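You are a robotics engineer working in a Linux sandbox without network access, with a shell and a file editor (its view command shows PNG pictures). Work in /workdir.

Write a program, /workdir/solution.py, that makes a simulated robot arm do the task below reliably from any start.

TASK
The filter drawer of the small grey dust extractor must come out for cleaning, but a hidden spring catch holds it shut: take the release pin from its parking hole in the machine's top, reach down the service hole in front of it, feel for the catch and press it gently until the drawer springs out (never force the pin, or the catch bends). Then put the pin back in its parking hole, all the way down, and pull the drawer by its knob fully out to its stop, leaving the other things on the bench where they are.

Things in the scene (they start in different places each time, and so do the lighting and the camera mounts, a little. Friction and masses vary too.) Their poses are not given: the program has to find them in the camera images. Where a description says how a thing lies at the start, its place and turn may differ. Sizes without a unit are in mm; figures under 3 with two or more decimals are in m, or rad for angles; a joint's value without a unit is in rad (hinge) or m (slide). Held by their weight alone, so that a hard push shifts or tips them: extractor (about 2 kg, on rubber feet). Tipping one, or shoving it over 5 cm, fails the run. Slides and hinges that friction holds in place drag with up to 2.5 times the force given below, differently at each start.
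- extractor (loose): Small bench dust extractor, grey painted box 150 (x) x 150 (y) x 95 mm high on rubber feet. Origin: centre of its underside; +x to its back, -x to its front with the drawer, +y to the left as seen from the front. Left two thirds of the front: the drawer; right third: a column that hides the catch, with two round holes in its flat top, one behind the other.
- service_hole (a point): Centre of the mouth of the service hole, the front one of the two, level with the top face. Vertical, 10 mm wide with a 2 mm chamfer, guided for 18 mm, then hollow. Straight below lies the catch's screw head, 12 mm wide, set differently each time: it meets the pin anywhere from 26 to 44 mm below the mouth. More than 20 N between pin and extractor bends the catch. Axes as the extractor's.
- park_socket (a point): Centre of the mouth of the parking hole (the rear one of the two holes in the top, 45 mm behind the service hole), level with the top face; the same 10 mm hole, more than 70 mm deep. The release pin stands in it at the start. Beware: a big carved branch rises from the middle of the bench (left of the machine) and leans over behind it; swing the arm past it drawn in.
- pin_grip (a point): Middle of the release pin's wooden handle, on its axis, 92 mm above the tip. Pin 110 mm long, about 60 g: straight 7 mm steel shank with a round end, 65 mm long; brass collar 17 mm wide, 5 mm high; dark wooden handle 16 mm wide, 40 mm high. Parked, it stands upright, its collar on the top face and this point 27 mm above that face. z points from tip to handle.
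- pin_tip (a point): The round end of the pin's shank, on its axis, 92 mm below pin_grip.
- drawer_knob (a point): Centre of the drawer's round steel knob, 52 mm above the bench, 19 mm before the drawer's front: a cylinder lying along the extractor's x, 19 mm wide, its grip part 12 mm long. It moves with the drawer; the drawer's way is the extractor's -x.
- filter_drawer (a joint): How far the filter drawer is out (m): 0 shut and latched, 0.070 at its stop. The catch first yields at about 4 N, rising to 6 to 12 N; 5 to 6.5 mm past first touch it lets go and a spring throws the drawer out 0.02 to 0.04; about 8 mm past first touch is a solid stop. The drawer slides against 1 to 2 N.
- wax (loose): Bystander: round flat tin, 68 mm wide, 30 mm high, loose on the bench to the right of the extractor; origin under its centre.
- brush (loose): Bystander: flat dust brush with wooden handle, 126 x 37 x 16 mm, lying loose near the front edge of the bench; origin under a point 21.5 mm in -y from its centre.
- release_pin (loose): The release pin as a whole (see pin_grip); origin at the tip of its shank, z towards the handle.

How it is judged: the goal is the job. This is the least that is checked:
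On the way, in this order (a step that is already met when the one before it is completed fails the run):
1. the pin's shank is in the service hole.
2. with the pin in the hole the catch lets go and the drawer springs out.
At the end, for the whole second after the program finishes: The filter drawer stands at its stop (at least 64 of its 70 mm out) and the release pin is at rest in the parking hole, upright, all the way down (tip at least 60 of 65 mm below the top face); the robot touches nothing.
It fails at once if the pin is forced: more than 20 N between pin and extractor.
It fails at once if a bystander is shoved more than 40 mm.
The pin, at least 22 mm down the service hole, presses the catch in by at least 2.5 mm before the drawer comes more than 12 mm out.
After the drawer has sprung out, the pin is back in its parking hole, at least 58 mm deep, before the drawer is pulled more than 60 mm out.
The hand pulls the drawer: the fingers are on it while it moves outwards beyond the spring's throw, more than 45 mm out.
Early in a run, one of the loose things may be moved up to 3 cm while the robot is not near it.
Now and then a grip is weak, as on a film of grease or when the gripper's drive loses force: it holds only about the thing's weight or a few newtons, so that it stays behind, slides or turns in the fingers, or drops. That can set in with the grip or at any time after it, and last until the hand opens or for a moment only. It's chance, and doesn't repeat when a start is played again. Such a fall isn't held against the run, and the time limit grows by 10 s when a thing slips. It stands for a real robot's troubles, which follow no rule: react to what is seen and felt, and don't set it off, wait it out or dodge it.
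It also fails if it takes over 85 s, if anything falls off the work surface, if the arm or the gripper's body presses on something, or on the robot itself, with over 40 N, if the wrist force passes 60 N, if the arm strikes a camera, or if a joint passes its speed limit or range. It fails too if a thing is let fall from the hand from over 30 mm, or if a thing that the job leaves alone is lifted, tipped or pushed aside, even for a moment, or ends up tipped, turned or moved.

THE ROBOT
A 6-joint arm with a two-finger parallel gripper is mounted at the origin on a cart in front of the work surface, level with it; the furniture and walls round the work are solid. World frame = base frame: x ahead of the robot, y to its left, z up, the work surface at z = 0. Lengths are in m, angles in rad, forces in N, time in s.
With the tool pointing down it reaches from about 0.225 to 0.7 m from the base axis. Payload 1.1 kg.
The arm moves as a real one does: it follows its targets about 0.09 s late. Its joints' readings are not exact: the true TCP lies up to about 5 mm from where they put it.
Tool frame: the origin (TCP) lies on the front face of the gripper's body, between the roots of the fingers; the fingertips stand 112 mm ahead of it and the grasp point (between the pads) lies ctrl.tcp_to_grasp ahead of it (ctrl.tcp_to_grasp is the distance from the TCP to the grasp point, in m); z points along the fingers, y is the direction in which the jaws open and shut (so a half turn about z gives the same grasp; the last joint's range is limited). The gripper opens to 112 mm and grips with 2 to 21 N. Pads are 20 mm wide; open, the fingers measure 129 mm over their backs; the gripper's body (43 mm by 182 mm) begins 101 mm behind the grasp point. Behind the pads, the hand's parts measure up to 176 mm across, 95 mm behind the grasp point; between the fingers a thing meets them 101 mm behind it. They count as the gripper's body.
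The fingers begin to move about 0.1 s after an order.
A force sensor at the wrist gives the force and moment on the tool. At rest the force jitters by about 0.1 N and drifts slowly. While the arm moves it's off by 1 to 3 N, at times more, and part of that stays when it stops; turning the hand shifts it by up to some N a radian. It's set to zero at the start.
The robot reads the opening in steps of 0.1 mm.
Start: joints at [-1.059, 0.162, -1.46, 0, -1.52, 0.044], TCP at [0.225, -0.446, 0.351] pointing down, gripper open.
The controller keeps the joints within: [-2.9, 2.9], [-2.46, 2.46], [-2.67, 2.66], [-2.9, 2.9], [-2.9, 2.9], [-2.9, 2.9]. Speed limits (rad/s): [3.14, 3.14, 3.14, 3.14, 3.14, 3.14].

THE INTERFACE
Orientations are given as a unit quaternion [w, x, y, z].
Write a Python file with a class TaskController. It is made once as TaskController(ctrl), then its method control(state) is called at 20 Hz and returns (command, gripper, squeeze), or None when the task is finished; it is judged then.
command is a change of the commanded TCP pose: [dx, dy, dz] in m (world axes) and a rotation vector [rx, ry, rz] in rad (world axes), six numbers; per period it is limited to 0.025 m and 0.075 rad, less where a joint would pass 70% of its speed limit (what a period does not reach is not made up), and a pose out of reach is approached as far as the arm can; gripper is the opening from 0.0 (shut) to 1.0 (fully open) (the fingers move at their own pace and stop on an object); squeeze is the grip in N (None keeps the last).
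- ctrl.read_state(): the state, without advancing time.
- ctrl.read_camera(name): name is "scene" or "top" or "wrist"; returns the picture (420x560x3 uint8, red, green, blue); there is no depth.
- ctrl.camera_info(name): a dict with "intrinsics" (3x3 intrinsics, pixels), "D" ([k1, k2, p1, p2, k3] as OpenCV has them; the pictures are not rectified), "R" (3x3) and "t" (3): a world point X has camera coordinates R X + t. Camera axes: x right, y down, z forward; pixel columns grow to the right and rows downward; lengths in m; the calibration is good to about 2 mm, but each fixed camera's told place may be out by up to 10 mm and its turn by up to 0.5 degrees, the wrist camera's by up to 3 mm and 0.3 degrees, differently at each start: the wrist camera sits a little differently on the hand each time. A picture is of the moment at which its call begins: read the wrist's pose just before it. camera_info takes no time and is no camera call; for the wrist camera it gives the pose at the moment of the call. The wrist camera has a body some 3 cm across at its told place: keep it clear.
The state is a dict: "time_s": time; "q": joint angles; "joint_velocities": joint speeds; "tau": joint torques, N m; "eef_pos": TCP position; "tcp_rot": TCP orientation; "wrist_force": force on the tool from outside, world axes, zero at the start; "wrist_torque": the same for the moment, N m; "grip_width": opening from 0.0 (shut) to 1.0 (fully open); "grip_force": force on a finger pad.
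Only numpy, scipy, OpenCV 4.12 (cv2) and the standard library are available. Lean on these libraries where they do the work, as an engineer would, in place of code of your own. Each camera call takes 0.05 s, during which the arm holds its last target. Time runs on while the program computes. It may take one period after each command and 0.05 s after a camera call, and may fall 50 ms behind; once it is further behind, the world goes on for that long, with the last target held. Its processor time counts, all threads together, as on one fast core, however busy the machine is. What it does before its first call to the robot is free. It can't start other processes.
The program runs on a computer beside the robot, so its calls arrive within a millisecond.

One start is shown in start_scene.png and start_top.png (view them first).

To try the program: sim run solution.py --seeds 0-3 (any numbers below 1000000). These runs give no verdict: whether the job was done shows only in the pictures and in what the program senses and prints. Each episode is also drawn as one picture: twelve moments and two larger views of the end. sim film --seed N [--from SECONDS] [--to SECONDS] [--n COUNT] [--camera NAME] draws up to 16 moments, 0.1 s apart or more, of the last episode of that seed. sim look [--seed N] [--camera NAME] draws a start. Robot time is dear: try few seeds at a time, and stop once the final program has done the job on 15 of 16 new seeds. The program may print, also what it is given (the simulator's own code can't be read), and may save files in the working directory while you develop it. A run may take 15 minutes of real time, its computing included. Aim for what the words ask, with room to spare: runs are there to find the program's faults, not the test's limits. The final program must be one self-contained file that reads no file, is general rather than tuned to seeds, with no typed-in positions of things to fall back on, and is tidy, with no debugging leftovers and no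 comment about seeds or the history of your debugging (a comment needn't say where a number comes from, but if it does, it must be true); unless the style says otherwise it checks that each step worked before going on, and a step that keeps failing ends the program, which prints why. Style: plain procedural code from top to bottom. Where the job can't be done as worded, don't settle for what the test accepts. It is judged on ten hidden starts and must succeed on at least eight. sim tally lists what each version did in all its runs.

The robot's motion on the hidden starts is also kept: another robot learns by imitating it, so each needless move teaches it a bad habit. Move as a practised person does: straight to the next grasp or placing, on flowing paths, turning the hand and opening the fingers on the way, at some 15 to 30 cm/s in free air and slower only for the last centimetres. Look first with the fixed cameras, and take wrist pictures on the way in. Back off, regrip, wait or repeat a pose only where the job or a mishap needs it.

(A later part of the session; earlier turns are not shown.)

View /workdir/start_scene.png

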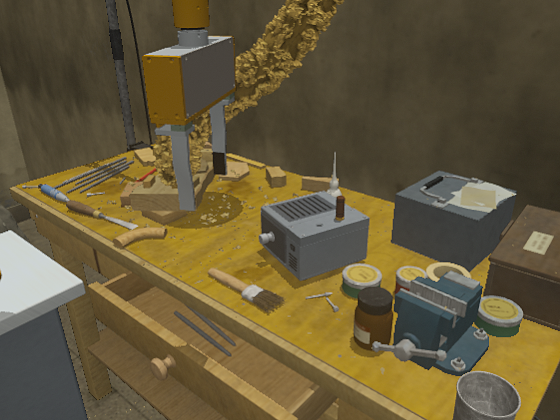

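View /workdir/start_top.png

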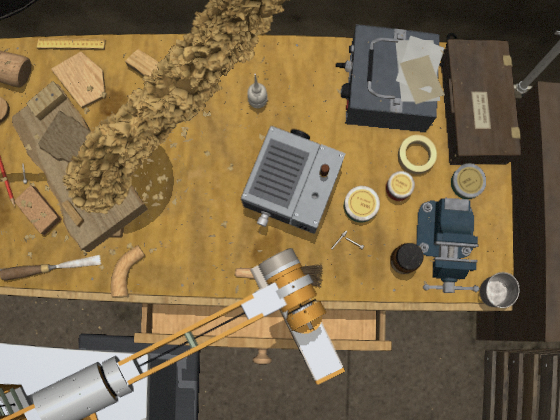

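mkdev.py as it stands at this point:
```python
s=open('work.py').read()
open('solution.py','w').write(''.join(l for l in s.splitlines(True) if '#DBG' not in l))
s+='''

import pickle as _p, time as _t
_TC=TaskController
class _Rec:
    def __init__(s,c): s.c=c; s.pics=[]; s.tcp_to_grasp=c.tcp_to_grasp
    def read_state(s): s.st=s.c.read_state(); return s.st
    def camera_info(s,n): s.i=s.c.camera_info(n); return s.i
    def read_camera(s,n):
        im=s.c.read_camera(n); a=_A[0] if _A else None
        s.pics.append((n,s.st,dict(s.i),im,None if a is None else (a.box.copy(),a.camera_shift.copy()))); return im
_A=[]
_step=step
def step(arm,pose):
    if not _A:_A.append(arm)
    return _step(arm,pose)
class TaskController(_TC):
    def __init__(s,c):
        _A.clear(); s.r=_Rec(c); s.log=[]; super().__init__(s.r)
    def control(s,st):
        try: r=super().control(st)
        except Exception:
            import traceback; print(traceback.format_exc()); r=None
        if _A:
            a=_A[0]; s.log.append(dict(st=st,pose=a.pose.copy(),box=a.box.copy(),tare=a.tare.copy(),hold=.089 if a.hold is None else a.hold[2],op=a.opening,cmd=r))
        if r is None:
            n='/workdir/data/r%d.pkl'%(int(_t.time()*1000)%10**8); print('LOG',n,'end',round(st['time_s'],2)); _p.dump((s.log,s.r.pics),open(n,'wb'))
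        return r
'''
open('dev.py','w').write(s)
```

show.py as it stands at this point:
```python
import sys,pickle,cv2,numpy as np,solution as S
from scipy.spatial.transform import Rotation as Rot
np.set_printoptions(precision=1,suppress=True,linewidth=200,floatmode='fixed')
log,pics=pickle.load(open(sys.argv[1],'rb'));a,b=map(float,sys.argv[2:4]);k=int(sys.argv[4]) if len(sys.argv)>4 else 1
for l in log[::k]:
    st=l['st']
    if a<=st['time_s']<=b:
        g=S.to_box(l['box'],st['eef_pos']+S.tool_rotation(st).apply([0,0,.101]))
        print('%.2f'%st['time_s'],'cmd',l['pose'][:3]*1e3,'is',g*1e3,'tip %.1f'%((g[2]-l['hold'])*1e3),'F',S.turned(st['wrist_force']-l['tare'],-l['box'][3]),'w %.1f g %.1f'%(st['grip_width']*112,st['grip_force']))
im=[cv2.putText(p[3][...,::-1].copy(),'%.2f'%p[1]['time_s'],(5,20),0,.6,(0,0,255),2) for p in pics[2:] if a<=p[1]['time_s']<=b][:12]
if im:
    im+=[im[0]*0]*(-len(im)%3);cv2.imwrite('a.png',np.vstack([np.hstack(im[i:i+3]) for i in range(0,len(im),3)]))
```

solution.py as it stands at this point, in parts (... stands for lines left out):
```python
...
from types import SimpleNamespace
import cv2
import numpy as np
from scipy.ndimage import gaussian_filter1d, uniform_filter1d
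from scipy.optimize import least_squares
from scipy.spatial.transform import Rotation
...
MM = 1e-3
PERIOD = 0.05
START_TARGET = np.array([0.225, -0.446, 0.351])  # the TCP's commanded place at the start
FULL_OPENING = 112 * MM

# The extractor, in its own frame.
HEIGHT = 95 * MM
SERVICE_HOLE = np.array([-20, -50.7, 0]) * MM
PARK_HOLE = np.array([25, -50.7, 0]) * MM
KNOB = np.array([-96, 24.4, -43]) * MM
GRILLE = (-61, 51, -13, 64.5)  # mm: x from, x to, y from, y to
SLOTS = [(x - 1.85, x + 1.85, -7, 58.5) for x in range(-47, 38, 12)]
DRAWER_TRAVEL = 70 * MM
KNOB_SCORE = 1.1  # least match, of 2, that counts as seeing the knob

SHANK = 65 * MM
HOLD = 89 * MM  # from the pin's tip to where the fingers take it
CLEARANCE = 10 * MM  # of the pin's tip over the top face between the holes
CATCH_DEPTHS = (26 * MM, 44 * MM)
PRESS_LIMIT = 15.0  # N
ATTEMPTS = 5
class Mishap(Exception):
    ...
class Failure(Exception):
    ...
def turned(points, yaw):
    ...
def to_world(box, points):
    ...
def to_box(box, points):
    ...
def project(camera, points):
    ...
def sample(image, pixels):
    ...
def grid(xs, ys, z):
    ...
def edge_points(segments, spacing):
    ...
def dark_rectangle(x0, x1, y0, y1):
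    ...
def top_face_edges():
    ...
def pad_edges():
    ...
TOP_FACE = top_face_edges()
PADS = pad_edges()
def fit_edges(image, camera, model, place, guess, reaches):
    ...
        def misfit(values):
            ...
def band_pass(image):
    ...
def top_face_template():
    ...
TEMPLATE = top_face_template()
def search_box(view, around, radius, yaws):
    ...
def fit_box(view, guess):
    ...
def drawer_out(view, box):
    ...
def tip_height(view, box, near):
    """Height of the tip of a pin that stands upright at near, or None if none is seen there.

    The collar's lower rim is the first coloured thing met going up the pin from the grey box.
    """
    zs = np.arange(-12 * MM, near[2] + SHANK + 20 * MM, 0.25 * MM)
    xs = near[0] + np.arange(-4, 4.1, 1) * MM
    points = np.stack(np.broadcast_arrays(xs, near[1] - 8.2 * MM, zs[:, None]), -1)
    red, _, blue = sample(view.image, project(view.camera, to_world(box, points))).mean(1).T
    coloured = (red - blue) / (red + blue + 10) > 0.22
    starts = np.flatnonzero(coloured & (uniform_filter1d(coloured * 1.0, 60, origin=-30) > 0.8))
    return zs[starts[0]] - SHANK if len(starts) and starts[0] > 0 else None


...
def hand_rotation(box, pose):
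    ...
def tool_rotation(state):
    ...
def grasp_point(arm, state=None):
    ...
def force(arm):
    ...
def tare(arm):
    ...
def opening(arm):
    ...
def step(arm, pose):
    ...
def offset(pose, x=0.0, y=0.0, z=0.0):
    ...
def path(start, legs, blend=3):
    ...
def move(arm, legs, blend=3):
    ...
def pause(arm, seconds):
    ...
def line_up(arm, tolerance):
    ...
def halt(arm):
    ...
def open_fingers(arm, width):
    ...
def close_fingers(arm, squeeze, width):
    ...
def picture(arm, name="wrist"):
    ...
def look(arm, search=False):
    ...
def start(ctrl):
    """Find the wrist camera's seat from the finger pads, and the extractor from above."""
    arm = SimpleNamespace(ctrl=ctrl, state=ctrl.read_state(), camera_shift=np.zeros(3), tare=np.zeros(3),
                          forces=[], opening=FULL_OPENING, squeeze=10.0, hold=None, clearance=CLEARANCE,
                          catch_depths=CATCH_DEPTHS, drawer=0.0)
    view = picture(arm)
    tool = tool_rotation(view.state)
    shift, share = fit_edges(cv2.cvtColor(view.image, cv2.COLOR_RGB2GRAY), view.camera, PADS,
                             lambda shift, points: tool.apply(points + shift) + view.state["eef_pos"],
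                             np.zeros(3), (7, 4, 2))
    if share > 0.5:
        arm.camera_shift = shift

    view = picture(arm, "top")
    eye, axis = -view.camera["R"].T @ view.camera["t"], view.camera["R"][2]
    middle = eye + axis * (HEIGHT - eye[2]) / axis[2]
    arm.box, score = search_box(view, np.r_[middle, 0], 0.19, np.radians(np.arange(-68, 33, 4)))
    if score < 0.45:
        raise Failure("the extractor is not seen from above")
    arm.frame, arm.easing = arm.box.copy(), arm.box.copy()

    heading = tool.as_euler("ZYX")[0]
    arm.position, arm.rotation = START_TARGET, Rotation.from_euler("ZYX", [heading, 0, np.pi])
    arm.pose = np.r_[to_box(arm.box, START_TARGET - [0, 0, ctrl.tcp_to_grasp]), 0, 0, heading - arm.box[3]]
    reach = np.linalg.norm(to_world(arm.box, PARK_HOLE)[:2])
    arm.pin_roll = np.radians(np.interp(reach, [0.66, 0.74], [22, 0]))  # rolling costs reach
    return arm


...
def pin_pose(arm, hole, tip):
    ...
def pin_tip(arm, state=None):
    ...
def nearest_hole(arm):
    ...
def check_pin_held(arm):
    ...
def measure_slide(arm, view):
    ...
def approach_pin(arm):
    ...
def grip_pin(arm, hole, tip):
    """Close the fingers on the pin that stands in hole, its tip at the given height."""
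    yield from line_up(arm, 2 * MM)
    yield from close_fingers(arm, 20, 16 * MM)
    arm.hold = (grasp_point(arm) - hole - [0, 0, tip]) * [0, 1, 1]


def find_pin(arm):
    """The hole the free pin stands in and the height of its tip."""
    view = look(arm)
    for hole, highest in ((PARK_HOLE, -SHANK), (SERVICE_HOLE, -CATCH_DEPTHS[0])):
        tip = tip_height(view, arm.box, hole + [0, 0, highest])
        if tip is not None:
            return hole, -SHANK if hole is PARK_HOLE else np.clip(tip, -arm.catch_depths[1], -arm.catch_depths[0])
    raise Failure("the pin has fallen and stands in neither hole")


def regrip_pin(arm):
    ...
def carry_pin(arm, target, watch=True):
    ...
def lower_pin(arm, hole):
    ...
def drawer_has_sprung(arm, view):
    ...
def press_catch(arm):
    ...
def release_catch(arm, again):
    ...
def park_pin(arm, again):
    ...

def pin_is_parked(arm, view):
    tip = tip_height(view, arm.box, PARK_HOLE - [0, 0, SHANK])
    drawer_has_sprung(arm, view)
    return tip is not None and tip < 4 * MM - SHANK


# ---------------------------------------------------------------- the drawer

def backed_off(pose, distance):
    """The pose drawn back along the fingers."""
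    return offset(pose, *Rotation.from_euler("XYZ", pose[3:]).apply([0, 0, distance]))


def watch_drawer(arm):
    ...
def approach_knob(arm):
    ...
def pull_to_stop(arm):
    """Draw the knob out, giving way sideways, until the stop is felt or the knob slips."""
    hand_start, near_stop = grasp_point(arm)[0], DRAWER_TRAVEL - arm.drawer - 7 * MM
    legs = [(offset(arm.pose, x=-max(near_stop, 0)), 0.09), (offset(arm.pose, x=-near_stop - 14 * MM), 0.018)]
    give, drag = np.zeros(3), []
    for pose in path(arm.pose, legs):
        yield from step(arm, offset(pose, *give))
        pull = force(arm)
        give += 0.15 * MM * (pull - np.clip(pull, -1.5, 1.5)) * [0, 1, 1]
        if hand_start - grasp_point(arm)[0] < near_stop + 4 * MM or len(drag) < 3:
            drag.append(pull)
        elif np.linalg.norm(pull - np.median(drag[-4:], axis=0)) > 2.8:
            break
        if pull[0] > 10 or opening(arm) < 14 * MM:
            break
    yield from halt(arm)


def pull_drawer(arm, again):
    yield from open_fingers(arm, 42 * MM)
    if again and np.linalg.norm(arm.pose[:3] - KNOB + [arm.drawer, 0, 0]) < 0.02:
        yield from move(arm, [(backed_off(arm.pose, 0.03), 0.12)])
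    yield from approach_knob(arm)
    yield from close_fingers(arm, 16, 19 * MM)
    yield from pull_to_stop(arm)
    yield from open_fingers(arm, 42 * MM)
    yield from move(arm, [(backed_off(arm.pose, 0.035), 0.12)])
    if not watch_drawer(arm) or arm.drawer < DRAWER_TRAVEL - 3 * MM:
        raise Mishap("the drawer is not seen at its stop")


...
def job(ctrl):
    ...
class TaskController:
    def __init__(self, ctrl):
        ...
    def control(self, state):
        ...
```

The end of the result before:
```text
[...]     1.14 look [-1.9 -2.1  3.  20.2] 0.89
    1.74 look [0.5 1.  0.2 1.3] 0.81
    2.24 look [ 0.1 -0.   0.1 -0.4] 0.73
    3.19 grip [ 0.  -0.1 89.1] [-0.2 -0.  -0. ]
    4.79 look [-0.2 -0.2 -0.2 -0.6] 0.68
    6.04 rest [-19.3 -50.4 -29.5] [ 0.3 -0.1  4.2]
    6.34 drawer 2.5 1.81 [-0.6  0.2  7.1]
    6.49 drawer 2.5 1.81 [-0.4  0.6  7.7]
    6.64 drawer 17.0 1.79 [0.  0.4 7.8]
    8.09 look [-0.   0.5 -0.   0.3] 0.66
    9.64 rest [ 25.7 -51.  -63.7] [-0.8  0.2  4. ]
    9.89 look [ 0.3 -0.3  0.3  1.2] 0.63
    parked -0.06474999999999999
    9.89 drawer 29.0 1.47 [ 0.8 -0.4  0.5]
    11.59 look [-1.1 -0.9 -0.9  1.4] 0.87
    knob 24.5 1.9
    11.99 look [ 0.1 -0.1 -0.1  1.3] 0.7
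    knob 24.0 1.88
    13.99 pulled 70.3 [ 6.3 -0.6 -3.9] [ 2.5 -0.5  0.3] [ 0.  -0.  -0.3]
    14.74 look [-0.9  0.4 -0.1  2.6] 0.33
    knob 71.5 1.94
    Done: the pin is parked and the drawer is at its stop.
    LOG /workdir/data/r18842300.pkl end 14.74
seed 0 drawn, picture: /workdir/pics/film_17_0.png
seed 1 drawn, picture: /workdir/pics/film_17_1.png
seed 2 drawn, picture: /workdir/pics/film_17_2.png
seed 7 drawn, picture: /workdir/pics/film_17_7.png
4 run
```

```bash
cd /workdir; python3 show.py data/r18847354.pkl 0 16 2 | awk 'NR<45 || NR>95'
```

View /workdir/pics/film_17_2.png

```bash
cd /workdir; python3 show.py data/r18847354.pkl 6.9 16 200 >/dev/null
```

View /workdir/a.png

```text
0.00 cmd [-173.1 -196.1  154.8] is [-174.5 -194.8  152.0] tip 63.0 F [0.0 0.0 0.0] w 112.0 g 0.0
0.29 cmd [-169.5 -193.0  153.7] is [-174.7 -194.7  152.0] tip 63.0 F [-0.1  0.1 -0.1] w 112.0 g 0.0
0.39 cmd [-159.8 -184.9  150.9] is [-173.8 -193.5  153.0] tip 64.0 F [-0.9 -1.0 -0.4] w 103.7 g 0.0
0.49 cmd [-144.0 -171.6  146.3] is [-166.3 -186.8  151.8] tip 62.8 F [-0.0 -1.3 -0.6] w 90.9 g 0.0
0.59 cmd [-125.2 -155.9  140.8] is [-152.4 -175.6  148.0] tip 59.0 F [-0.4  0.0  1.0] w 77.5 g 0.0
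0.69 cmd [-105.8 -139.6  135.1] is [-133.1 -161.9  142.7] tip 53.7 F [ 0.3  0.8 -0.2] w 64.1 g 0.0
0.79 cmd [ -86.4 -123.3  129.4] is [-114.0 -145.7  137.0] tip 48.0 F [ 0.1 -1.3  1.6] w 50.9 g 0.0
0.89 cmd [ -67.0 -107.0  123.7] is [ -94.5 -129.5  131.3] tip 42.3 F [ 2.2 -1.5  1.4] w 46.5 g 0.0
1.04 cmd [-47.6 -90.6 117.9] is [-61.7 -99.9 121.5] tip 32.5 F [-0.7  0.4  0.5] w 46.1 g 0.0
1.14 cmd [-28.5 -75.0 112.1] is [-48.7 -90.2 118.6] tip 29.6 F [-0.4 -2.0  1.7] w 46.1 g 0.0
1.24 cmd [-11.2 -62.0 105.7] is [-33.8 -79.7 113.2] tip 24.2 F [-0.4 -0.6 -0.0] w 46.1 g 0.0
1.34 cmd [  2.9 -54.1  98.2] is [-17.3 -66.7 107.3] tip 18.3 F [ 0.5 -1.6 -2.2] w 46.1 g 0.0
1.44 cmd [ 13.2 -51.2  89.6] is [ -2.4 -56.1 100.3] tip 11.3 F [-0.2 -0.5 -1.7] w 46.1 g 0.0
1.54 cmd [ 20.2 -50.7  80.6] is [ 10.2 -51.0  92.0] tip 3.0 F [-0.3  0.5 -1.6] w 46.1 g 0.0
1.69 cmd [ 23.7 -50.7  71.5] is [ 19.0 -51.0  82.4] tip -6.6 F [ 0.1 -1.2 -0.4] w 46.1 g 0.0
1.79 cmd [ 24.8 -50.7  62.5] is [ 23.4 -51.2  74.7] tip -14.3 F [-0.6 -0.8 -1.1] w 46.1 g 0.0
1.89 cmd [ 25.0 -50.7  53.6] is [ 26.4 -51.7  67.3] tip -21.7 F [-0.2 -1.0  1.1] w 46.1 g 0.0
1.99 cmd [ 25.0 -50.7  45.3] is [ 26.6 -51.6  58.0] tip -31.0 F [-1.4 -0.7 -0.9] w 46.1 g 0.0
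2.14 cmd [ 25.0 -50.7  38.1] is [ 25.8 -51.4  46.0] tip -43.0 F [-0.4 -0.9 -0.4] w 46.1 g 0.0
2.24 cmd [ 25.0 -50.7  32.4] is [ 26.0 -51.4  40.8] tip -48.2 F [-1.1 -0.7  0.0] w 46.1 g 0.0
2.34 cmd [ 25.0 -50.7  28.0] is [ 25.7 -51.1  34.4] tip -54.6 F [-0.2 -0.7 -0.2] w 46.1 g 0.0
2.44 cmd [ 25.0 -50.7  25.3] is [ 25.6 -50.9  29.5] tip -59.5 F [-0.8 -1.3 -0.5] w 37.6 g 0.0
2.54 cmd [ 25.0 -50.7  24.2] is [ 25.5 -50.8  26.2] tip -62.8 F [-0.3 -0.7 -0.4] w 29.4 g 0.0
2.64 cmd [ 25.0 -50.7  24.0] is [ 25.5 -50.8  24.6] tip -64.4 F [-0.0 -1.0 -0.4] w 28.2 g 0.0
2.74 cmd [ 25.0 -50.7  24.0] is [ 25.6 -50.8  24.1] tip -64.9 F [0.2 0.1 0.2] w 28.0 g 0.0
2.84 cmd [ 25.0 -50.7  24.0] is [ 25.6 -50.8  24.1] tip -64.9 F [ 0.3 -0.1  0.2] w 25.1 g 0.0
2.94 cmd [ 25.0 -50.7  24.0] is [ 25.6 -50.8  24.1] tip -64.9 F [ 0.1 -0.1  0.2] w 15.7 g 20.0
3.04 cmd [ 25.0 -50.7  27.0] is [ 25.6 -50.8  24.1] tip -65.0 F [0.2 0.1 0.5] w 15.5 g 20.0
3.14 cmd [ 25.0 -50.7  36.2] is [ 25.0 -50.5  24.1] tip -65.0 F [ 1.1 -0.5 -0.6] w 15.5 g 20.0
3.24 cmd [ 25.0 -50.7  48.0] is [ 24.7 -50.7  28.4] tip -60.7 F [ 3.0 -1.3 -2.1] w 15.5 g 20.0
3.34 cmd [ 25.0 -50.7  60.0] is [ 24.8 -50.6  40.3] tip -48.8 F [ 3.0 -0.4  0.3] w 15.5 g 20.0
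3.44 cmd [ 25.0 -50.7  72.0] is [ 24.8 -50.7  53.9] tip -35.2 F [0.2 0.0 0.4] w 15.5 g 20.0
3.54 cmd [ 24.9 -50.7  83.9] is [ 24.8 -50.7  66.8] tip -22.3 F [ 1.7  1.3 -0.3] w 15.5 g 20.0
3.64 cmd [ 23.6 -50.7  94.1] is [ 24.8 -50.7  79.3] tip -9.8 F [ 0.4 -1.3  0.5] w 15.5 g 20.0
3.74 cmd [ 18.3 -50.7  98.5] is [ 24.2 -50.5  90.4] tip 3.0 F [ 0.6 -0.8 -0.1] w 15.5 g 20.0
3.89 cmd [ 10.2 -50.7  99.1] is [ 21.5 -49.7  98.7] tip 11.3 F [0.6 0.1 0.1] w 15.5 g 20.0
3.99 cmd [  1.7 -50.7  99.1] is [ 14.8 -49.3 100.7] tip 13.2 F [ 0.6  1.0 -0.3] w 15.5 g 20.0
4.09 cmd [ -6.0 -50.7  98.9] is [  6.0 -49.9 100.2] tip 12.8 F [ 1.0 -0.3 -0.8] w 15.5 g 20.0
4.19 cmd [-11.5 -50.8  98.0] is [ -2.4 -50.5  99.7] tip 12.3 F [-0.7  0.4  0.3] w 15.5 g 20.0
4.29 cmd [-15.4 -50.8  96.7] is [ -9.1 -51.4  98.9] tip 11.5 F [ 0.1  0.7 -0.6] w 15.5 g 20.0
4.39 cmd [-18.5 -50.8  95.6] is [-14.0 -52.7  97.5] tip 10.0 F [-0.5 -0.5 -0.4] w 15.5 g 20.0
4.49 cmd [-19.8 -50.8  95.1] is [-17.6 -52.9  96.1] tip 8.6 F [-0.8  0.6 -0.0] w 15.5 g 20.0
4.59 cmd [-20.0 -50.8  94.5] is [-19.0 -51.5  95.4] tip 8.0 F [0.3 0.3 0.1] w 15.5 g 20.0
4.74 cmd [-20.0 -50.8  91.6] is [-19.5 -51.4  94.9] tip 7.5 F [0.8 0.1 0.2] w 15.5 g 20.0
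10.24 cmd [ 25.6 -51.0  23.6] is [ 24.6 -52.4  21.4] tip -67.6 F [ 0.3 -1.4  0.2] w 23.9 g 0.0
10.39 cmd [ 25.6 -51.0  26.1] is [ 24.3 -51.6  21.3] tip -67.7 F [-0.4 -0.1  0.6] w 41.4 g 0.0
10.49 cmd [ 25.6 -51.0  34.6] is [ 24.6 -51.2  22.8] tip -66.2 F [-0.5 -0.5  0.2] w 42.0 g 0.0
10.59 cmd [ 25.1 -51.0  48.9] is [ 24.7 -50.9  27.7] tip -61.3 F [-0.2 -0.2 -0.4] w 42.0 g 0.0
10.69 cmd [ 20.7 -51.0  62.1] is [ 25.0 -50.8  40.5] tip -48.5 F [0.5 1.9 0.4] w 42.0 g 0.0
10.79 cmd [  7.2 -50.9  68.3] is [ 23.3 -49.8  56.2] tip -32.8 F [-0.0 -0.8  0.5] w 42.0 g 0.0
10.89 cmd [-14.0 -50.8  68.2] is [ 15.7 -47.9  68.3] tip -20.7 F [ 0.3 -0.1  3.6] w 42.0 g 0.0
10.99 cmd [-36.8 -50.4  65.8] is [ -3.2 -49.4  70.7] tip -18.3 F [0.9 0.0 1.0] w 42.0 g 0.0
11.09 cmd [-55.5 -48.5  62.0] is [-25.5 -49.5  69.4] tip -19.6 F [-1.8 -0.5  1.6] w 42.0 g 0.0
11.19 cmd [-67.8 -44.4  56.3] is [-46.2 -50.0  66.4] tip -22.6 F [-0.8 -0.2  2.6] w 42.0 g 0.0
11.29 cmd [-76.5 -38.9  49.4] is [-61.0 -47.7  61.3] tip -27.7 F [-1.5  0.5  1.2] w 42.0 g 0.0
11.39 cmd [-84.5 -33.2  42.4] is [-71.0 -42.7  54.8] tip -34.2 F [-0.0 -1.7  0.5] w 42.0 g 0.0
11.49 cmd [-92.4 -27.5  35.3] is [-79.2 -37.0  47.8] tip -41.2 F [-0.0 -0.3  0.2] w 42.0 g 0.0
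11.59 cmd [-100.4  -21.8   28.3] is [-87.2 -31.2  40.7] tip -48.3 F [1.0 1.0 0.2] w 42.0 g 0.0
11.69 cmd [-108.3  -16.1   21.3] is [-95.1 -25.6  33.7] tip -55.3 F [-0.4  0.4 -0.1] w 42.0 g 0.0
11.79 cmd [-116.3  -10.4   14.2] is [-103.0  -19.9   26.7] tip -62.3 F [-0.3  0.0  2.5] w 42.0 g 0.0
11.89 cmd [-123.9   -4.7    7.1] is [-110.9  -14.3   19.7] tip -69.3 F [ 0.4 -0.5  1.7] w 42.0 g 0.0
12.04 cmd [-127.3    0.8   -0.4] is [-120.0   -4.8   11.3] tip -77.7 F [-0.2  0.8  1.0] w 42.0 g 0.0
12.14 cmd [-127.1    6.0   -8.7] is [-122.6   -1.4    5.9] tip -83.1 F [-0.3  1.1  0.3] w 42.0 g 0.0
12.24 cmd [-123.9   10.8  -17.5] is [-124.1    2.9   -2.1] tip -91.1 F [ 0.7  0.6 -0.0] w 42.0 g 0.0
12.34 cmd [-120.3   15.1  -25.5] is [-122.2    6.8   -9.5] tip -98.5 F [0.1 0.7 1.9] w 42.0 g 0.0
12.49 cmd [-117.5   18.4  -31.6] is [-119.0   13.4  -20.1] tip -109.1 F [ 0.9 -0.3  1.2] w 42.0 g 0.0
12.59 cmd [-115.3   20.9  -36.5] is [-116.8   17.3  -27.5] tip -116.5 F [ 0.0 -0.2  0.4] w 42.0 g 0.0
12.69 cmd [-113.7   23.0  -40.3] is [-114.8   20.8  -33.8] tip -122.8 F [0.1 0.2 1.9] w 42.0 g 0.0
12.79 cmd [-112.8   24.1  -42.4] is [-113.3   22.9  -38.5] tip -127.5 F [-0.1  1.4  1.5] w 34.6 g 0.0
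12.89 cmd [-112.5   24.4  -43.0] is [-112.4   24.2  -41.6] tip -130.6 F [-0.7  1.4  1.0] w 32.4 g 0.0
12.99 cmd [-112.5   24.4  -43.0] is [-112.0   24.5  -42.7] tip -131.7 F [ 0.3 -0.6 -0.1] w 32.1 g 0.0
13.09 cmd [-112.5   24.4  -43.0] is [-111.9   24.4  -42.9] tip -131.9 F [ 0.0 -0.4 -0.3] w 29.1 g 0.0
13.19 cmd [-112.5   24.4  -43.0] is [-111.9   24.6  -42.9] tip -131.9 F [-0.3 -0.4  0.4] w 18.4 g 16.1
13.29 cmd [-114.8   24.4  -43.0] is [-111.9   24.6  -42.9] tip -131.9 F [-0.5 -0.0  1.1] w 18.4 g 16.0
13.39 cmd [-121.6   24.4  -43.0] is [-112.4   24.6  -42.9] tip -131.9 F [ 1.4 -0.1  1.6] w 18.4 g 16.0
13.49 cmd [-130.5   24.4  -43.0] is [-117.0   24.6  -42.9] tip -131.9 F [ 2.1 -0.3  0.6] w 18.4 g 16.0
13.59 cmd [-139.5   24.4  -43.0] is [-124.4   24.5  -42.9] tip -131.9 F [ 4.4 -1.7 -2.7] w 18.4 g 16.0
13.69 cmd [-148.5   24.4  -43.0] is [-134.2   24.4  -42.9] tip -131.9 F [ 4.8 -0.9 -1.6] w 18.4 g 16.0
13.79 cmd [-156.1   24.4  -43.2] is [-143.9   24.3  -43.0] tip -132.0 F [ 4.5 -1.6 -1.2] w 18.4 g 16.0
13.89 cmd [-160.3   24.3  -43.2] is [-152.5   24.3  -43.1] tip -132.1 F [ 3.1 -0.7 -0.7] w 18.4 g 16.0
13.99 cmd [-162.3   24.3  -43.2] is [-158.2   24.2  -43.1] tip -132.1 F [ 2.9 -1.2 -0.8] w 18.4 g 16.0
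14.09 cmd [-164.1   24.3  -43.2] is [-161.1   24.2  -43.1] tip -132.1 F [ 3.9 -0.8 -0.6] w 18.4 g 16.0
14.19 cmd [-165.9   24.3  -43.2] is [-163.0   24.2  -43.1] tip -132.1 F [ 3.3 -1.0 -0.1] w 18.4 g 16.0
14.29 cmd [-167.7   24.3  -43.2] is [-164.8   24.2  -43.1] tip -132.1 F [ 3.2 -0.7 -1.2] w 18.4 g 16.0
14.39 cmd [-169.5   24.3  -43.2] is [-166.1   24.1  -43.1] tip -132.1 F [ 6.0 -0.6 -2.2] w 18.4 g 16.0
14.49 cmd [-166.4   23.9  -43.0] is [-167.1   23.8  -43.1] tip -132.1 F [ 5.5 -1.1 -2.4] w 18.4 g 16.0
14.59 cmd [-166.4   23.9  -43.0] is [-167.0   23.8  -43.1] tip -132.1 F [ 4.3 -1.1 -1.3] w 18.4 g 16.0
14.69 cmd [-166.8   23.5  -42.3] is [-169.9   23.7  -44.1] tip -133.1 F [ 0.5 -0.8  0.1] w 26.6 g 0.0
14.79 cmd [-168.8   20.9  -37.3] is [-169.8   22.6  -44.0] tip -133.0 F [ 0.1 -1.4 -0.1] w 38.5 g 0.0
14.89 cmd [-172.6   16.0  -28.1] is [-170.6   23.9  -41.4] tip -130.4 F [ 0.0  0.1 -0.8] w 41.5 g 0.0
14.99 cmd [-176.3   11.2  -19.2] is [-172.6   19.9  -33.2] tip -122.2 F [-0.7 -1.5 -0.4] w 42.0 g 0.0
15.09 cmd [-178.1    8.8  -14.7] is [-175.1   14.2  -23.3] tip -112.3 F [-1.7 -0.5  0.4] w 42.0 g 0.0
15.19 cmd [-178.4    8.5  -14.0] is [-177.3    8.9  -16.6] tip -105.6 F [-0.4  0.6 -0.5] w 42.0 g 0.0
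```

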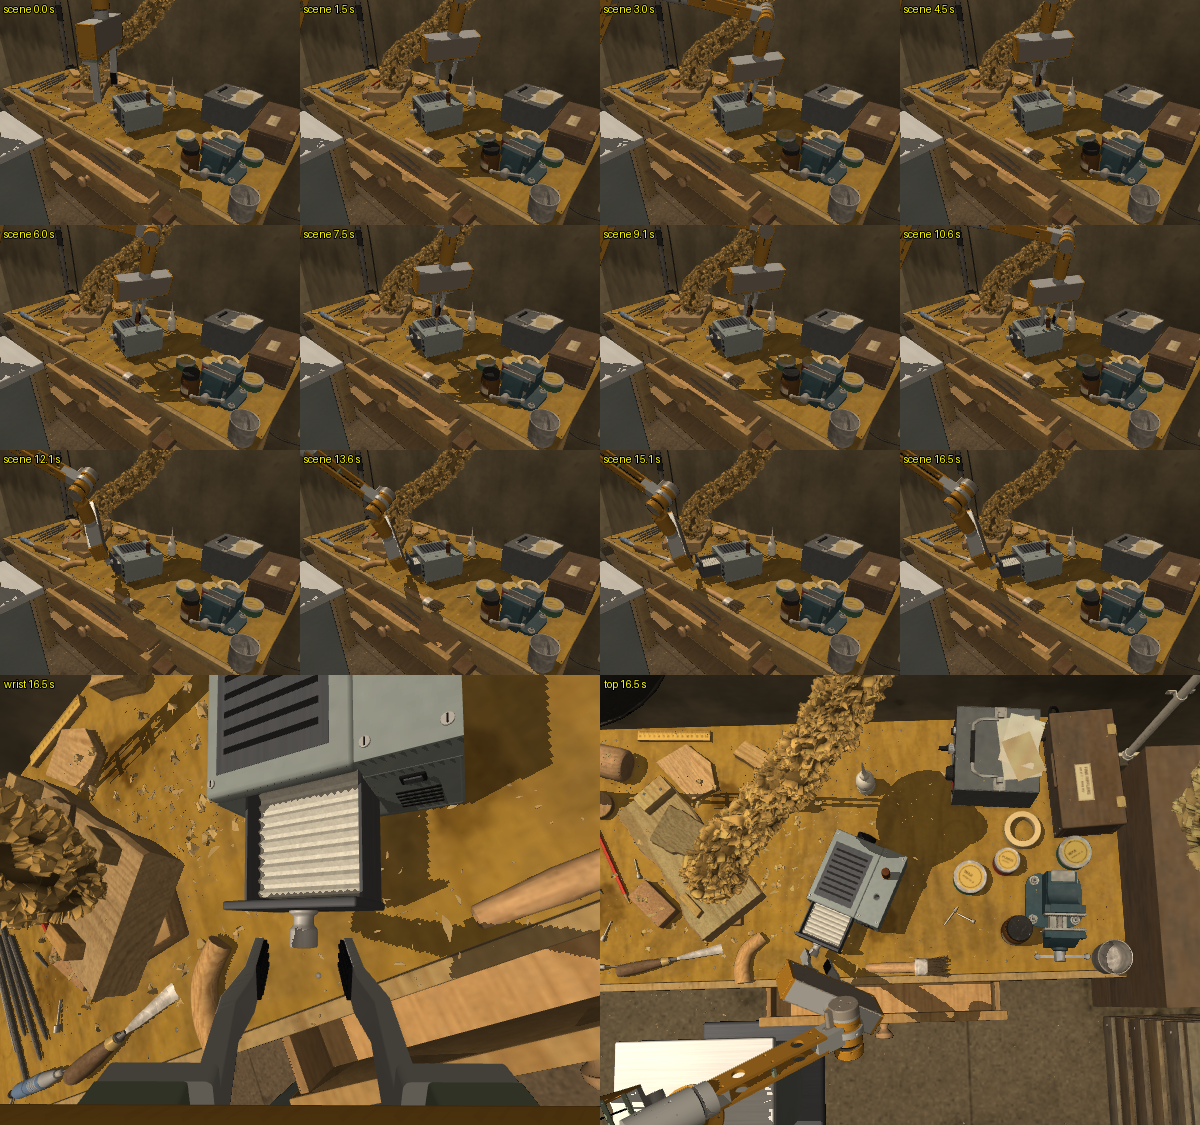

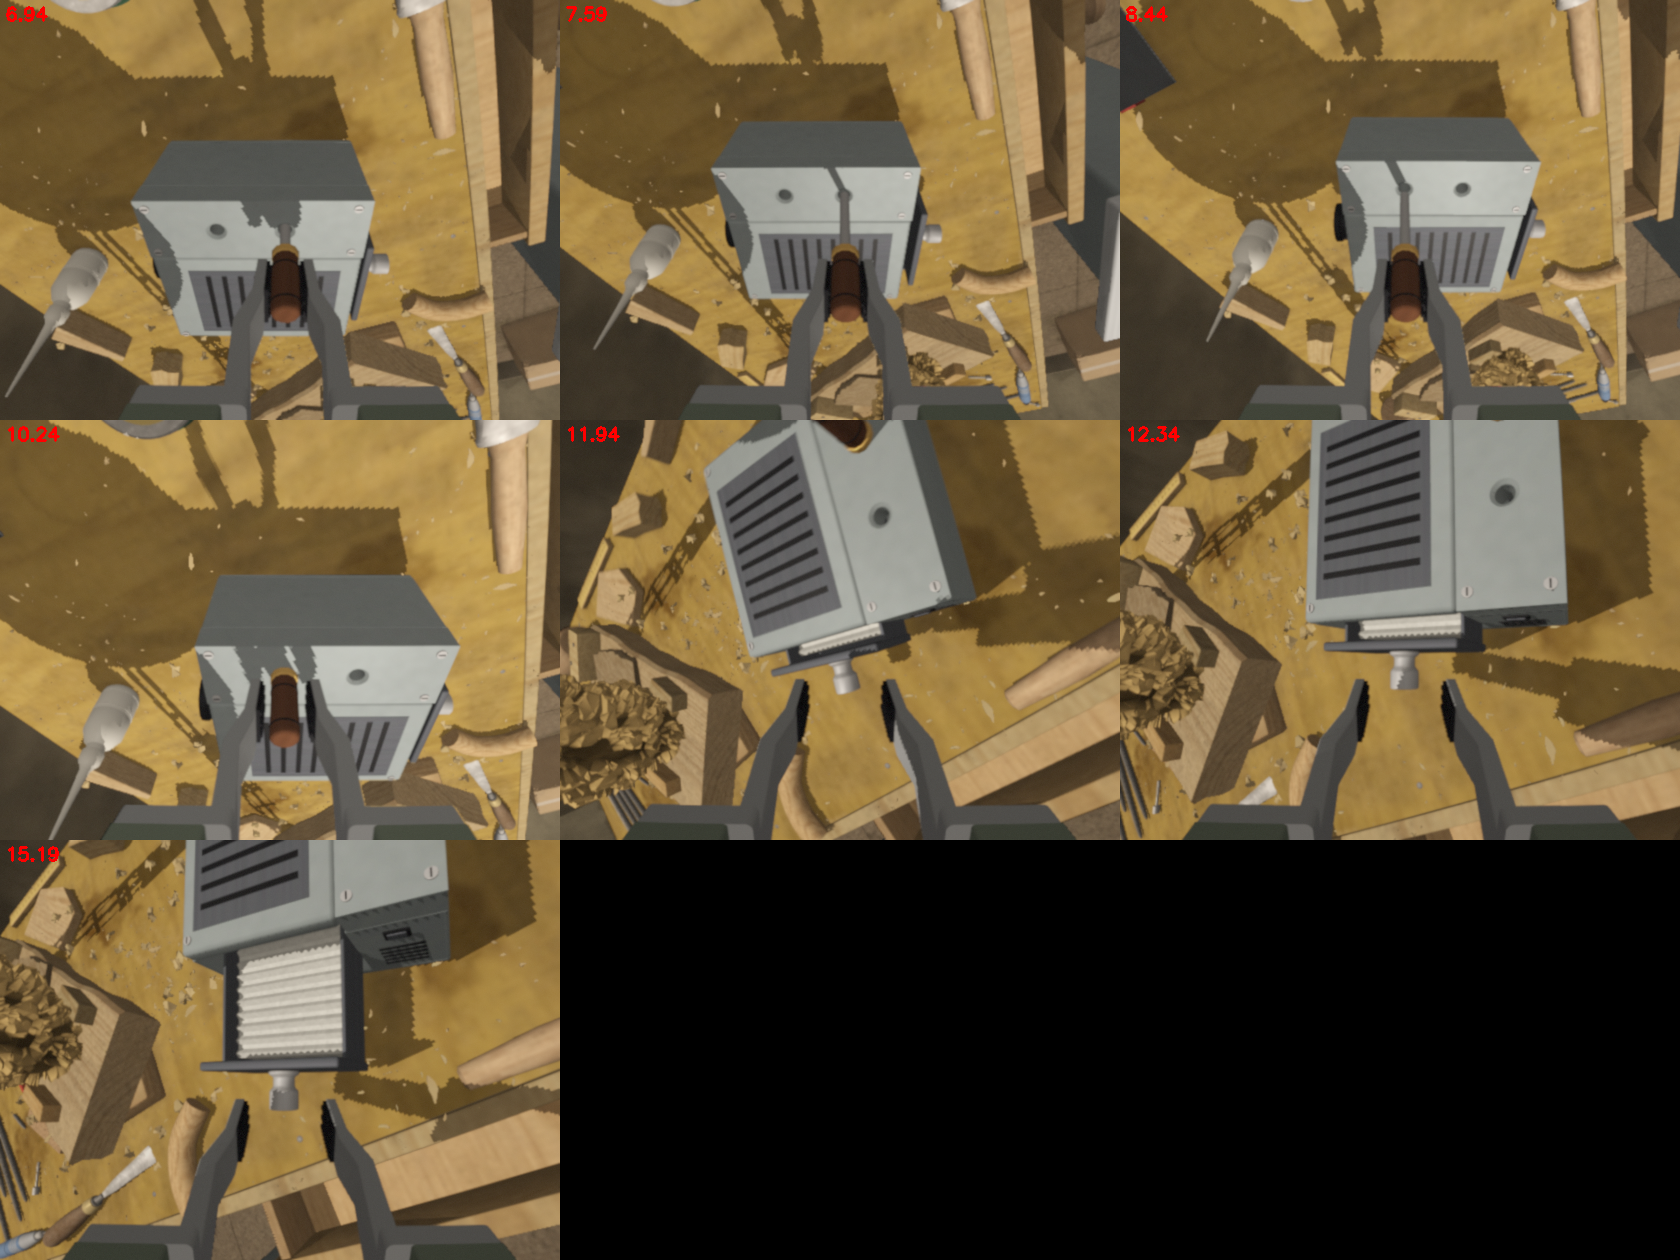

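```bash
cd /workdir; python3 - <<'E'
s=open('work.py').read()
def rep(a,b):
    global s
    assert s.count(a)==1,a
    s=s.replace(a,b)
rep("[-96, 24.4, -43]","[-97, 24.4, -43]")
rep("near[2] + SHANK + 20 * MM","near[2] + SHANK + 45 * MM")
rep("""clearance=CLEARANCE,
                          catch_depths=CATCH_DEPTHS, drawer=0.0)""","clearance=CLEARANCE, drawer=0.0)")
a=s.index("def find_pin");b=s.index("# ---------------------------------------------------------------- the drawer")
s=s[:a]+'''def standing_tip(arm, view, hole):
    """Height of the tip of a pin that stands free in the hole, or None."""
    tip = tip_height(view, arm.box, hole - [0, 0, 50 * MM])
    print("standing", hole, tip)  #DBG
    return max(tip, -SHANK) if tip is not None and tip < -15 * MM else None


def regrip_pin(arm):
    """Let the pin stand in a hole, unless it already does, and take it afresh."""
    if arm.hold is not None:
        hole = nearest_hole(arm)
        if pin_tip(arm)[2] > -3 * MM and np.linalg.norm((pin_tip(arm) - hole)[:2]) > 4 * MM:
            yield from carry_pin(arm, hole, watch=False)
        yield from lower_pin(arm, hole)
        yield from halt(arm)
        arm.hold = None
    yield from open_fingers(arm, 34 * MM)
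    view = look(arm)
    for hole in (PARK_HOLE, SERVICE_HOLE):
        tip = standing_tip(arm, view, hole)
        if tip is not None:
            break
    else:
        raise Mishap("the pin stands in neither hole")
    grasp = pin_pose(arm, hole, tip)
    legs = [(grasp, 0.08)]
    if abs(grasp[0] - arm.pose[0]) > 7 * MM:
        over = max(arm.pose[2], grasp[2] + 44 * MM)
        legs = [(offset(pose, z=over - pose[2]), 0.12) for pose in (arm.pose, grasp)] + legs
    yield from move(arm, legs)
    yield from grip_pin(arm, hole, tip)
    if hole is SERVICE_HOLE:
        arm.clearance = CLEARANCE + 3 * MM  # the pin may lean there, which blurs its height


def carry_pin(arm, target, watch=True):
    """Lift the pin out of its hole and bring its tip just over the target hole; returns the last view."""
    over = pin_pose(arm, target, arm.clearance)
    lifted = offset(arm.pose, z=over[2] - arm.pose[2])
    legs = [(lifted, 0.12), (0.25 * lifted + 0.75 * over, 0.085), (offset(over, z=-4 * MM), 0.04)]
    for pose in path(arm.pose, legs):
        yield from step(arm, pose)
        check_pin_held(arm)
        if np.linalg.norm(force(arm)[:2]) > 7 or force(arm)[2] < -10:
            yield from halt(arm)
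            measure_slide(arm, picture(arm))
            raise Mishap("the pin snagged")
        if watch and lifted[2] - pose[2] < 6 * MM:
            watch = False
            if measure_slide(arm, picture(arm)) > 5 * MM or arm.state["grip_force"] < arm.squeeze / 4:
                yield from halt(arm)
                raise Mishap("the pin is slipping")
    view = look(arm)
    measure_slide(arm, view)
    yield from line_up(arm, 2.5 * MM)
    return view


def lower_pin(arm, hole):
    """Lower the pin into the hole under it until it rests, on its collar or on the catch.

    If it stands on the rim, lift it and try again, further to either side; if it binds, give way.
    """
    first, last = (SHANK, SHANK) if hole is PARK_HOLE else CATCH_DEPTHS
    stages = ((-4 * MM, 0.035), (5 * MM - first, 0.07), (-last - 4 * MM, 0.022))
    for attempt, aside in enumerate(np.array([0, 5, -10, 15, -20, 0]) * MM):
        if pin_tip(arm)[2] > 0:
            tare(arm)
        legs = [(pin_pose(arm, hole, tip), speed) for tip, speed in stages if tip < arm.pose[2] - arm.hold[2]]
        felt = False
        for pose in path(arm.pose, legs, 2):
            yield from step(arm, pose)
            check_pin_held(arm)
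            deep = pin_tip(arm)[2] < 4 * MM - first
            felt = force(arm)[2] > (3 if deep else 4.5 + 0.7 * attempt) or np.linalg.norm(force(arm)[:2]) > 8
            if felt:
                break
        print(f"{arm.state['time_s']:.2f} rest", (pin_tip(arm) * 1e3).round(1), force(arm).round(1))  #DBG
        if felt and deep:
            return
        yield from halt(arm)
        measure_slide(arm, picture(arm))
        if pin_tip(arm)[2] < 6 * MM - first:
            return
        if pin_tip(arm)[2] > -6 * MM:
            above = pin_pose(arm, hole, 6 * MM)
            arm.hold[1] += aside
            yield from move(arm, [(above, 0.05), (offset(above, y=aside), 0.05)])
            yield from pause(arm, 0.2)
        else:
            arm.hold[:2] += np.clip(force(arm)[:2] * 0.3 * MM, -2 * MM, 2 * MM)
    raise Failure("the pin does not go down the hole")


def drawer_has_sprung(arm, view):
    out, score = drawer_out(view, arm.box)
    print(f"{view.state['time_s']:.2f} drawer", round(out * 1e3, 1), round(score, 2), force(arm).round(1))  #DBG
    if out > 10 * MM and score > KNOB_SCORE:
        arm.drawer = out
    return arm.drawer > 0


def press_catch(arm):
    """Press on slowly from first touch, watching the drawer and the pin's seat in the fingers."""
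    touch, slid = pin_tip(arm)[2], 0.0
    if abs(arm.hold[2] - HOLD) > 7 * MM:
        arm.hold = None
        raise Mishap("the pin has slid in the fingers")
    for count in range(100):
        pressed = touch - pin_tip(arm)[2]
        if force(arm)[2] > PRESS_LIMIT or pin_tip(arm)[2] < -CATCH_DEPTHS[1] - 12 * MM or slid > 4 * MM:
            break
        yield from step(arm, offset(arm.pose, z=-PERIOD * (0.013 if pressed < 3 * MM else 0.009)))
        check_pin_held(arm)
        if pressed > 3 * MM and count % 2:
            view = picture(arm)
            if drawer_has_sprung(arm, view):
                return
            slid -= measure_slide(arm, view)
    yield from halt(arm)
    yield from move(arm, [(pin_pose(arm, SERVICE_HOLE, touch + 1 * MM), 0.04)])
    if not drawer_has_sprung(arm, picture(arm)):
        if force(arm)[2] < 4:
            arm.hold = None
        raise Mishap("the pin gave way in the fingers" if slid > 4 * MM else "the catch did not let go")


def release_catch(arm, again):
    if again:
        yield from regrip_pin(arm)
    else:
        yield from approach_pin(arm)
        yield from grip_pin(arm, PARK_HOLE, -SHANK)
    if nearest_hole(arm) is PARK_HOLE:
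        yield from carry_pin(arm, SERVICE_HOLE)
        yield from lower_pin(arm, SERVICE_HOLE)
    yield from press_catch(arm)


def let_go_parked(arm):
    """Open the fingers; True if the pin is then seen all the way down its parking hole."""
    arm.hold = None
    yield from open_fingers(arm, 42 * MM)
    tip = standing_tip(arm, look(arm), PARK_HOLE)
    return tip is not None and tip < 4 * MM - SHANK


def park_pin(arm, again):
    if again and arm.hold is None and (yield from let_go_parked(arm)):
        return
    if again and (arm.hold is None or nearest_hole(arm) is SERVICE_HOLE):
        yield from regrip_pin(arm)
    if nearest_hole(arm) is SERVICE_HOLE or pin_tip(arm)[2] > -3 * MM:
        drawer_has_sprung(arm, (yield from carry_pin(arm, PARK_HOLE)))
    yield from lower_pin(arm, PARK_HOLE)
    yield from halt(arm)
    if not (yield from let_go_parked(arm)):
        raise Mishap("the pin is not all the way down")


'''+s[b:]
rep('''            drag.append(pull)
        elif np.linalg.norm(pull - np.median(drag[-4:], axis=0)) > 2.8:''','''            drag.append(np.linalg.norm(pull))
        elif np.linalg.norm(pull) > max(np.median(drag[-4:]) + 2.5, 5.5):''')
rep("DRAWER_TRAVEL - 3 * MM","DRAWER_TRAVEL - 2.5 * MM")
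open('work.py','w').write(s)
m=open('mkdev.py').read()
m=m.replace("        if _A:\n            a=_A[0]; s.log","        if _A and r is not None: r=_inject(s,_A[0],st,r)\n        if _A:\n            a=_A[0]; s.log")
m=m.replace("open('dev.py','w').write(s)",'''import sys
s+="""
_MODE=%r
def _inject(s,a,st,r):
    if not _MODE: return r
    if not hasattr(s,'todo'): s.todo=list(_MODE); s.on=None
    if s.on and (r[1]>0 or st['time_s']>s.on[1]): s.on=None
    if not s.on and s.todo and r[1]==0 and st['grip_force']>1:
        cond,kind,dur=s.todo[0]; g=grasp_point(a)*1e3
        if eval(cond,dict(x=g[0],z=g[2],d=a.drawer,F=force(a))):
            s.todo.pop(0); s.on=(kind,st['time_s']+dur,st['grip_width']); print('%%.2f INJECT'%%st['time_s'],cond,kind)
    if s.on:
        return (r[0],0,2.) if s.on[0]=='weak' else (r[0],s.on[2]+s.on[0]/112,2.)
    return r
"""%(eval(sys.argv[2]) if len(sys.argv)>2 else None,)
open(sys.argv[1] if len(sys.argv)>1 else 'dev.py','w').write(s)''')
open('mkdev.py','w').write(m)
E
python3 mkdev.py injA.py "[('z>20',0.9,9),('x<-15 and z<70','weak',9),('d>0 and z>75',0.9,9),('x<-135',1.2,9)]"
python3 mkdev.py injB.py "[('x<12 and z>90',0.9,9),('d>0 and x>-5 and z>90',0.9,9),('x<-110','weak',9)]"
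(sim run injA.py --seeds 4 > A.txt &  sim run injB.py --seeds 6 > B.txt; wait); cat A.txt B.txt
```

```text
seed 4: ran (12.07 s, 0.07 s of it while the program computed)
  peaks (forces smoothed over 0.04 s; joint_speed as a share of its limit): {'wrist_N': 22.55, 'joint_speed': 0.37}
  printed:
    pads [0.9 0.3 2.1] 0.9625
    top [ 0.513 -0.386  0.095 -0.419] 0.85
    1.07 look [  9.3  -2.4   3.2 -15.6] 0.97
    1.67 look [ 0.5  1.2 -0.2  0.3] 0.79
    2.17 look [ 0.2  0.3 -0.1 -0.1] 0.75
    3.07 INJECT z>20 0.9
    3.1 s, release_catch: the grip is weak
    3.32 look [ 0.  -0.1  0.   1.3] 0.76
    standing [ 0.025  -0.0507  0.    ] -0.04774999999999997
    4.17 grip [ 0.   0.1 87.8] [ 0.1 -0.6 -0.7]
    4.72 tip [ 25.3 -50.7  -2.7] 4.0
    5.62 look [-0.3 -0.3  0.  -1.1] 0.68
    5.62 tip [-13.6 -48.7  22.7] 20.0
    7.02 rest [-17.9 -50.4  19.7] [-0.7  0.1  5.2]
    7.07 tip [-17.8 -50.5  19.8] 19.5
    8.22 rest [-18.6 -55.   18.2] [-0.3 -0.8  6.1]
    8.27 tip [-20.  -54.6   8.2] 7.8
    9.72 rest [-22.7 -53.2 -11. ] [0.1 0.4 6.8]
    9.77 tip [-22.8 -53.3 -12.7] -7.5
    10.02 rest [-23.6 -52.   -7. ] [ 1.  -0.7  6.8]
    10.07 tip [-23.5 -52.2  -8.3] -8.2
    10.32 rest [-24.2 -51.8  -7.6] [ 1.3 -0.1  8.1]
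    10.37 tip [-24.1 -52.   -8.8] -8.2
    10.67 rest [-24.3 -52.1  -8.8] [ 0.6 -0.1  9.4]
    10.72 tip [-24.1 -52.1 -11. ] -10.2
    Stopped: the pin does not go down the hole.
    LOG /workdir/data/r19088206.pkl end 10.72
seed 4 drawn, picture: /workdir/pics/film_19_4.png
1 run
seed 6: ran (7.2 s, 0.15 s of it while the program computed)
  peaks (forces smoothed over 0.04 s; joint_speed as a share of its limit): {'wrist_N': 6.93, 'joint_speed': 0.38}
  printed:
    pads [ 0.2  1.1 -2.3] 0.925
    top [ 0.465 -0.395  0.095 -0.349] 0.88
    1.00 look [ -0.3   1.9   2.9 -14.6] 0.98
    1.60 look [ 0.4  1.2 -0.   0.9] 0.88
    2.05 look [ 0.1  0.2 -0.   0.4] 0.81
    3.00 grip [ 0.   0.4 89.1] [-0.3  0.2 -0.3]
    3.70 tip [ 25.4 -50.5  -3.9] -2.7
    4.05 INJECT x<12 and z>90 0.9
    4.60 look [-0.2 -0.4 -0.1 -0.2] 0.79
    4.60 tip [-17.4 -49.6  10.2] -1.0
    5.40 rest [-19.4 -50.5 -23.4] [0.5 0.4 3.3]
    5.4 s, release_catch: the pin has slid in the fingers
    5.60 look [ 0.1 -0.   0.  -0.1] 0.7
    standing [ 0.025  -0.0507  0.    ] None
    standing [-0.02   -0.0507  0.    ] None
    5.7 s, release_catch: the pin stands in neither hole
    5.75 look [-0.  -0.1  0.1  0.3] 0.72
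    standing [ 0.025  -0.0507  0.    ] None
    standing [-0.02   -0.0507  0.    ] None
    5.8 s, release_catch: the pin stands in neither hole
    5.80 look [ 0.   0.  -0.   0.3] 0.75
    standing [ 0.025  -0.0507  0.    ] None
    standing [-0.02   -0.0507  0.    ] None
    5.8 s, release_catch: the pin stands in neither hole
    5.85 look [-0.1 -0.   0.1  0.1] 0.76
    standing [ 0.025  -0.0507  0.    ] None
    standing [-0.02   -0.0507  0.    ] None
    5.9 s, release_catch: the pin stands in neither hole
    Stopped: release_catch failed 5 times.
    LOG /workdir/data/r19078447.pkl end 5.75
seed 6 drawn, picture: /workdir/pics/film_18_6.png
1 run
```

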